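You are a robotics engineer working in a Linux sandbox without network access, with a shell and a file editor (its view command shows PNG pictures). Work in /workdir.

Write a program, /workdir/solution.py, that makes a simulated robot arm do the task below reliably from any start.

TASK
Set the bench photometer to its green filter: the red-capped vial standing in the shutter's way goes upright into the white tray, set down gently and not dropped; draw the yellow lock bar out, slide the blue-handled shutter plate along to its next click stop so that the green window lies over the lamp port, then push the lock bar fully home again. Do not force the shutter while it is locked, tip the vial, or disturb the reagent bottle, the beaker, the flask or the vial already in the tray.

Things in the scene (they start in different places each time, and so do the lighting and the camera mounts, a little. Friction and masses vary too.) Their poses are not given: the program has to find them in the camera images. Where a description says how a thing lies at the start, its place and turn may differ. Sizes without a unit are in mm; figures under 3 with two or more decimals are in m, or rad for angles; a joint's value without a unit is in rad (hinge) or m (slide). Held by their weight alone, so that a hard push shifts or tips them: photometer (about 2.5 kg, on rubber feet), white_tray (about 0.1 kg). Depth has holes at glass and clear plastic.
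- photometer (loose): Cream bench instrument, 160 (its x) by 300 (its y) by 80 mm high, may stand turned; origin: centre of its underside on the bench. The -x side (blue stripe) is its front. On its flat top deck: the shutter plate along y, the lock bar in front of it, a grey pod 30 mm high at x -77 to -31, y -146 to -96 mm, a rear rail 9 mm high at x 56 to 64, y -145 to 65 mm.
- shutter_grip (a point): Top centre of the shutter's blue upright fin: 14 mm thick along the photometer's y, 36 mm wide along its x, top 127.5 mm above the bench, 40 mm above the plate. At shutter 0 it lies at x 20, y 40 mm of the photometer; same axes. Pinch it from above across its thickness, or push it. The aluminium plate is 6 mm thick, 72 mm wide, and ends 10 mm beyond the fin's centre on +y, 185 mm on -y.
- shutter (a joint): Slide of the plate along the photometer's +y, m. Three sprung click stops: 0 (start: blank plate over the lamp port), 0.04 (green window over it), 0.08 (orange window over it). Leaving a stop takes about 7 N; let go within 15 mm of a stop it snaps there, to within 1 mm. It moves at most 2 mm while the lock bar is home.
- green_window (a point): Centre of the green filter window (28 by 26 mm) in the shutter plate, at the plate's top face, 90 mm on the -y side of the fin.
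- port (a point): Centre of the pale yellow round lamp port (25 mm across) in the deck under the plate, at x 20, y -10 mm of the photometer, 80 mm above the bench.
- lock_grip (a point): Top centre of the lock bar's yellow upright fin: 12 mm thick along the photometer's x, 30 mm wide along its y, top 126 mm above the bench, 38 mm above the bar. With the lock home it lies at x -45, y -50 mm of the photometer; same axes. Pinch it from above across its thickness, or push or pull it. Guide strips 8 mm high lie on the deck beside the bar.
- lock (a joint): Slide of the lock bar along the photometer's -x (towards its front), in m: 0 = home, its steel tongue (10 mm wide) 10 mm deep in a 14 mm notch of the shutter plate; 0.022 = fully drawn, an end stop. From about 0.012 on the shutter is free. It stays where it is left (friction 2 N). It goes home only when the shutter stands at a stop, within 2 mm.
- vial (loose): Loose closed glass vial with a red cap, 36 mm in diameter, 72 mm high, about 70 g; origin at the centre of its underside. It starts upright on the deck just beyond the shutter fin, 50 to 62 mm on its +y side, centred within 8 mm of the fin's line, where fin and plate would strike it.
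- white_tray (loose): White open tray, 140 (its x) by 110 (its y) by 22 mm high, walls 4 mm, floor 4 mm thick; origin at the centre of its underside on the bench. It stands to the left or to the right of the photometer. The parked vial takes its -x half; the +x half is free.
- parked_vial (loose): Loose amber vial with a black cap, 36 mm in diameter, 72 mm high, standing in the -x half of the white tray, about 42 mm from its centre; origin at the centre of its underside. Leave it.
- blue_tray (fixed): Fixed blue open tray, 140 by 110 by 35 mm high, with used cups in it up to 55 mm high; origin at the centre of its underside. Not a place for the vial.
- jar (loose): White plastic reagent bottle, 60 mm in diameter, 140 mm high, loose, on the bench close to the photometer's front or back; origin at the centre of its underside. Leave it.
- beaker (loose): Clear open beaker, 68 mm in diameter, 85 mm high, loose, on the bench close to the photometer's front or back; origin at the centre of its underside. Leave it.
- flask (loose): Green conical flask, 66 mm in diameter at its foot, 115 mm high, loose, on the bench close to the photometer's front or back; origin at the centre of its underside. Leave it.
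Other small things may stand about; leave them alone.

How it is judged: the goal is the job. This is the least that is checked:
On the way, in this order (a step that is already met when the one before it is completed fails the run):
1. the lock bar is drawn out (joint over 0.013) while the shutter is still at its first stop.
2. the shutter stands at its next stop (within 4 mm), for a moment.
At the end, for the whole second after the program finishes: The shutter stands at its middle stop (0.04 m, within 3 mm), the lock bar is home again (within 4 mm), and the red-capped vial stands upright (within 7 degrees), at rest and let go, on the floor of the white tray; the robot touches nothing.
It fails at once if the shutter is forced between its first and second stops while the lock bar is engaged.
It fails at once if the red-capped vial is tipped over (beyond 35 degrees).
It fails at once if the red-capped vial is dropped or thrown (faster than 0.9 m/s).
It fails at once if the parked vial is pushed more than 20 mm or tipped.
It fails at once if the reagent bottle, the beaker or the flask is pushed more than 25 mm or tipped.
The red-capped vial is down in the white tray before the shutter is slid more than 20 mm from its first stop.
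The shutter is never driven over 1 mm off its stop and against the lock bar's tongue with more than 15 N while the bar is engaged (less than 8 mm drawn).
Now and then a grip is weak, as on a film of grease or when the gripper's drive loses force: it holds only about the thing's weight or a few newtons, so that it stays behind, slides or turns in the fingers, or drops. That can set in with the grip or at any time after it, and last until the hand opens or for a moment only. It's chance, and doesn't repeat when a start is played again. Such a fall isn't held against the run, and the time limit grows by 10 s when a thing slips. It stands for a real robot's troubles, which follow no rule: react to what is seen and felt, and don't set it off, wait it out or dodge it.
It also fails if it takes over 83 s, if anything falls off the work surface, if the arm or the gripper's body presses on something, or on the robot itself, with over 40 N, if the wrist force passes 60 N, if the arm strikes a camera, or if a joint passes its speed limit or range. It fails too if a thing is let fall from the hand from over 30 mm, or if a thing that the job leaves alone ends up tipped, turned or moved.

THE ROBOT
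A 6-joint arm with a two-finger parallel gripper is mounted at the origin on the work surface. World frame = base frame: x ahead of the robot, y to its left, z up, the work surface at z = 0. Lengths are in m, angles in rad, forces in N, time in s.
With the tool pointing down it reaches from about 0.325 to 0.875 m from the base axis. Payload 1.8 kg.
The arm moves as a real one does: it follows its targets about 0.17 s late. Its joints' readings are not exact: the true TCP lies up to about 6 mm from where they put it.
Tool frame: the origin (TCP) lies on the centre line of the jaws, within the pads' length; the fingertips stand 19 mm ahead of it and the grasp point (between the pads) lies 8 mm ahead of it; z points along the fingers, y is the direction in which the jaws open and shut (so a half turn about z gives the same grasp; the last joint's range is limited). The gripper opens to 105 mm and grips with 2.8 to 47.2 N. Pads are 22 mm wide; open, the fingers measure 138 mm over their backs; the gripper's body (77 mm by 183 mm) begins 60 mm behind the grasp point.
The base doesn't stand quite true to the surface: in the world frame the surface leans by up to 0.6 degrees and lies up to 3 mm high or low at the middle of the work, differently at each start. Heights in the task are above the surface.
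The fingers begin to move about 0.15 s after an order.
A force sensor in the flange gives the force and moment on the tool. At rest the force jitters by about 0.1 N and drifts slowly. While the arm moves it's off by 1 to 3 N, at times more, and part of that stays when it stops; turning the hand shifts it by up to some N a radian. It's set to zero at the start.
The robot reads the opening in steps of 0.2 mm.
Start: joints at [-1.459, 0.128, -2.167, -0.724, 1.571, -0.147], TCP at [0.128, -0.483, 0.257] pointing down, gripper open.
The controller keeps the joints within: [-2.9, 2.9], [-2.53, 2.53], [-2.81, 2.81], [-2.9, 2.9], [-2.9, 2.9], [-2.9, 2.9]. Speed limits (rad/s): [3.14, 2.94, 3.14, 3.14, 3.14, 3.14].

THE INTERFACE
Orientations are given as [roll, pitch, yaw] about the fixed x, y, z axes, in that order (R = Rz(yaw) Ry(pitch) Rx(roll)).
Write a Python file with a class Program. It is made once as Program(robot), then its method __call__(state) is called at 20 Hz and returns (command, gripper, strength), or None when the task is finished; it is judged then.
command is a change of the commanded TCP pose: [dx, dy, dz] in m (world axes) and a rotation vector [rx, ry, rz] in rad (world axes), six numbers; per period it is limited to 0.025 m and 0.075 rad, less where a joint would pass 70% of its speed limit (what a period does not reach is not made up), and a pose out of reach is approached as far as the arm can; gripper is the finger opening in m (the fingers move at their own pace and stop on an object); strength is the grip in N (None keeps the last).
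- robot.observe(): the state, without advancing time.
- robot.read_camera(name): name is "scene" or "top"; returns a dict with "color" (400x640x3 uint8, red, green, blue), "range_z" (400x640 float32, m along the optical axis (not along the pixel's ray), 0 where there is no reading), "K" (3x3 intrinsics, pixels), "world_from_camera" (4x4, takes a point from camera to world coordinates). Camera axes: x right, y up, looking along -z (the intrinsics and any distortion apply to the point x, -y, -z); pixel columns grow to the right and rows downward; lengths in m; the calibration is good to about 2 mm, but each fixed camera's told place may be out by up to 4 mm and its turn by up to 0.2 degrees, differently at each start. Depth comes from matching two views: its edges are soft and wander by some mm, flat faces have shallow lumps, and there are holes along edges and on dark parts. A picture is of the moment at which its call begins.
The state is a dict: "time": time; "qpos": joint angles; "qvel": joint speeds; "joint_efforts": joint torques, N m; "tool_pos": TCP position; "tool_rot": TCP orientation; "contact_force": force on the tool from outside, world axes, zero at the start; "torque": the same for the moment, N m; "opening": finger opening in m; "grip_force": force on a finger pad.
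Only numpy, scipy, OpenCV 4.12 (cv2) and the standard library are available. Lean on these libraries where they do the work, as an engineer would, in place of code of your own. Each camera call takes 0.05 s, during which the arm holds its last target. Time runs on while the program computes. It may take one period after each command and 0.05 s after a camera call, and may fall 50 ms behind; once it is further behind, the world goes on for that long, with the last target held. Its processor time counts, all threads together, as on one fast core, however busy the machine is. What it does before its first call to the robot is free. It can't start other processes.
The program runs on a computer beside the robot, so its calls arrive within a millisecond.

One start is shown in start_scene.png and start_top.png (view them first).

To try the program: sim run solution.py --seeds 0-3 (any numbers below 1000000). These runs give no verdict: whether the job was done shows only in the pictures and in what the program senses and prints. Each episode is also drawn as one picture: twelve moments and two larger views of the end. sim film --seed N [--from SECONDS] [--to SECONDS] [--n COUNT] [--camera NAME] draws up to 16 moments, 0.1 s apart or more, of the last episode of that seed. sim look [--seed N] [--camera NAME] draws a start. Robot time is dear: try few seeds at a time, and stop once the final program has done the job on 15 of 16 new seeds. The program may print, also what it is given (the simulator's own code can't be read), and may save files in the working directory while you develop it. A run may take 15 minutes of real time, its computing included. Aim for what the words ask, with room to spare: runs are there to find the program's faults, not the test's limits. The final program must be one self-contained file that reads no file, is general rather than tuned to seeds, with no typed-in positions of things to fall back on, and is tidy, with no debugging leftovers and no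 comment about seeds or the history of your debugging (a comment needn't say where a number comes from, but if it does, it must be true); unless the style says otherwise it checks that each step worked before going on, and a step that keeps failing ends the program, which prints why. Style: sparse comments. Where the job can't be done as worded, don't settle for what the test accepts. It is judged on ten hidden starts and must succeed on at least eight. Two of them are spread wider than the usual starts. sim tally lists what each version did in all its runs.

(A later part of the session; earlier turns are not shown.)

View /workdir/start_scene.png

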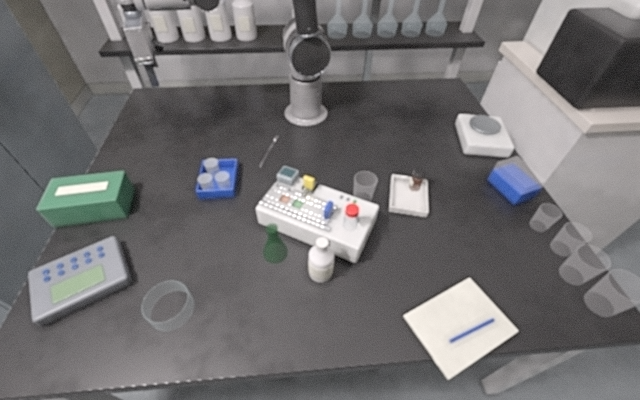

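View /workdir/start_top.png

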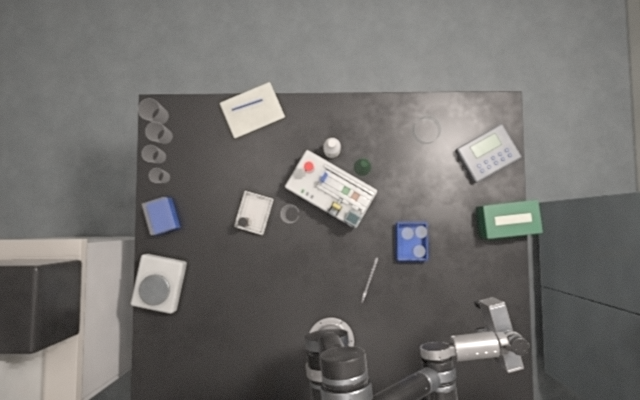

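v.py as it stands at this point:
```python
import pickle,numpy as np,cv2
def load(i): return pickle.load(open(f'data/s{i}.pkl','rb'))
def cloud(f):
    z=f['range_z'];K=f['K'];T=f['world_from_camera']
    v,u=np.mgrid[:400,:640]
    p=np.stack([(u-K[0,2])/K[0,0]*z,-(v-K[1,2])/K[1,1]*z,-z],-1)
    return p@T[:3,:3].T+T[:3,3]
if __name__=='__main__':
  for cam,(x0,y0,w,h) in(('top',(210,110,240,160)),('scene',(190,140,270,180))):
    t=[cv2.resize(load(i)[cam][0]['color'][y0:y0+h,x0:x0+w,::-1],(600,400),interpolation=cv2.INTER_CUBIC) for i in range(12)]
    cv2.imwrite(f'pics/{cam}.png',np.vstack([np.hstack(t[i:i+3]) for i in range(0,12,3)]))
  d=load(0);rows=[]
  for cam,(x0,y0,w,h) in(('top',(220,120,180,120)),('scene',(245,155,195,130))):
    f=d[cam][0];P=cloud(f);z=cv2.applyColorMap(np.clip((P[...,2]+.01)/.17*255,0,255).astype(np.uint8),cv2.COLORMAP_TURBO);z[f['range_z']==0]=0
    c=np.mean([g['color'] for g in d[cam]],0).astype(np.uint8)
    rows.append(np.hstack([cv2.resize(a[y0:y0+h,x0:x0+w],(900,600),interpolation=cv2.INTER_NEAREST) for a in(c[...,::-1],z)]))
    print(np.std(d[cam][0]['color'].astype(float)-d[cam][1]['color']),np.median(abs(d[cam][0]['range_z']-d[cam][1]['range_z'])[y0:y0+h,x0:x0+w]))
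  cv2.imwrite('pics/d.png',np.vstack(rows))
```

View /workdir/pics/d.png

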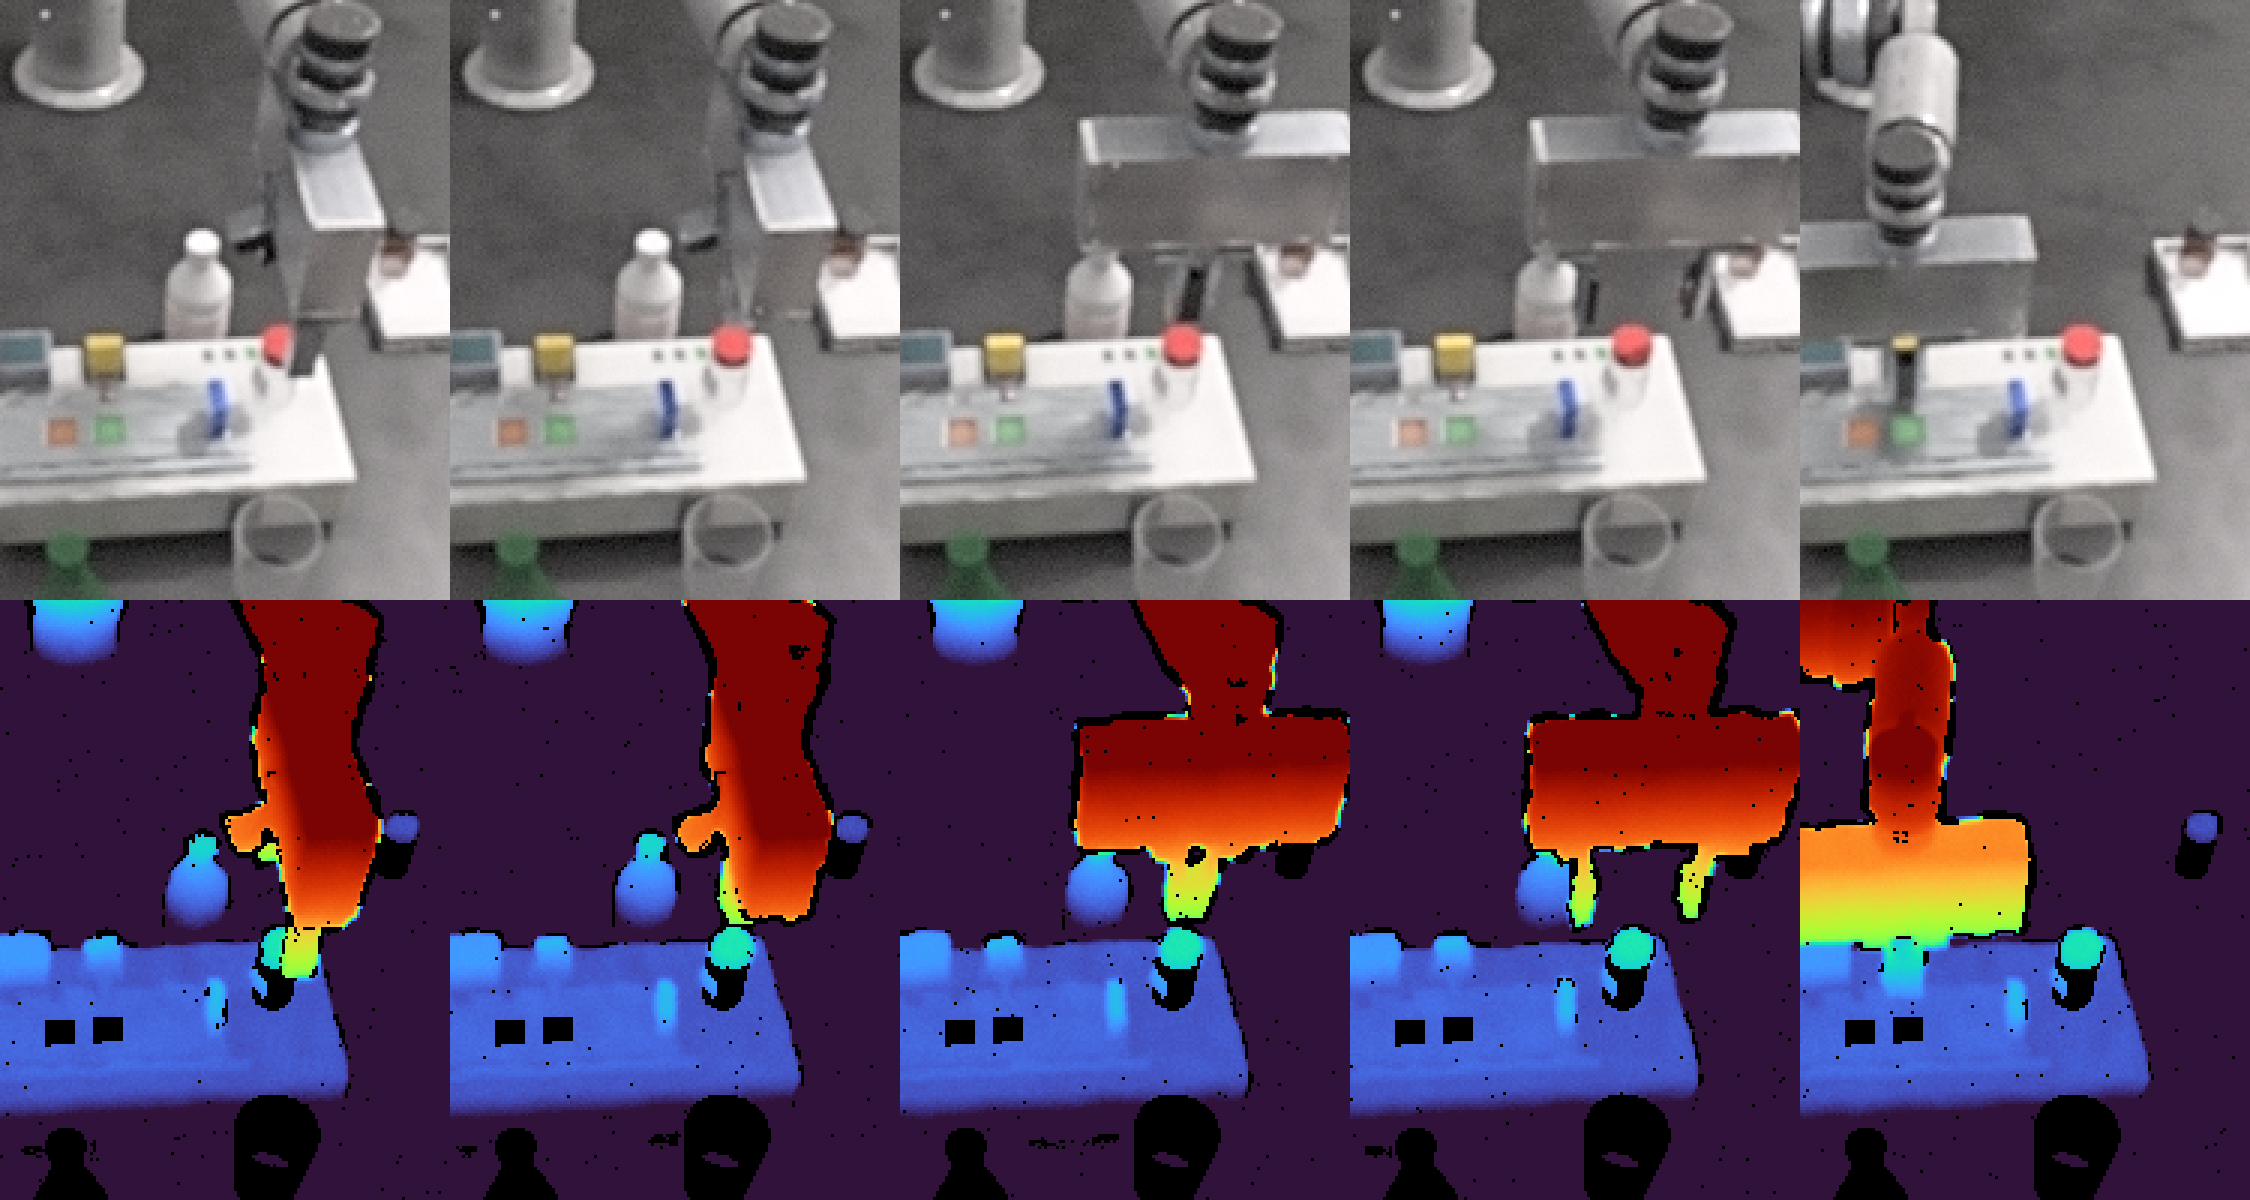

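```bash
cd /workdir; cat > a2.py <<'E'
from v import *
from scipy.spatial.transform import Rotation as Rot
log,pics=pickle.load(open('data/e1.pkl','rb'))
rows=[]
for k in (0,3,4,6):
    st,d=pics[k];R=Rot.from_euler('xyz',st['tool_rot']).as_matrix();row=[]
    for a,b in((0,2),(1,2),(0,1)):
        im=np.zeros((450,500,3),np.uint8)
        for g in range(-120,121,20):
            cv2.line(im,(250+2*g,0),(250+2*g,450),(60,60,60) if g else (130,130,130))
        for g in range(-200,121,20):
            o=380 if b==2 else 225
            cv2.line(im,(0,o+2*g),(500,o+2*g),(60,60,60) if g else (130,130,130))
        for cam,col in(('scene',(0,255,255)),('top',(255,100,255))):
          for f in d[cam]:
            q=(cloud(f)[f['range_z']>0]-st['tool_pos'])@R*1e3
            q=q[(abs(q[:,0])<120)&(abs(q[:,1])<110)&(q[:,2]<30)&(q[:,2]>-185)]
            u=(250+2*q[:,a]).astype(int);v=np.clip((o+2*q[:,b]).astype(int),0,449);im[v,u]=col
        row.append(im)
    rows.append(np.hstack(row))
cv2.imwrite('pics/d.png',np.vstack(rows))
E
python3 a2.py
```

View /workdir/pics/d.png

View /workdir/pics/film_14_5.png

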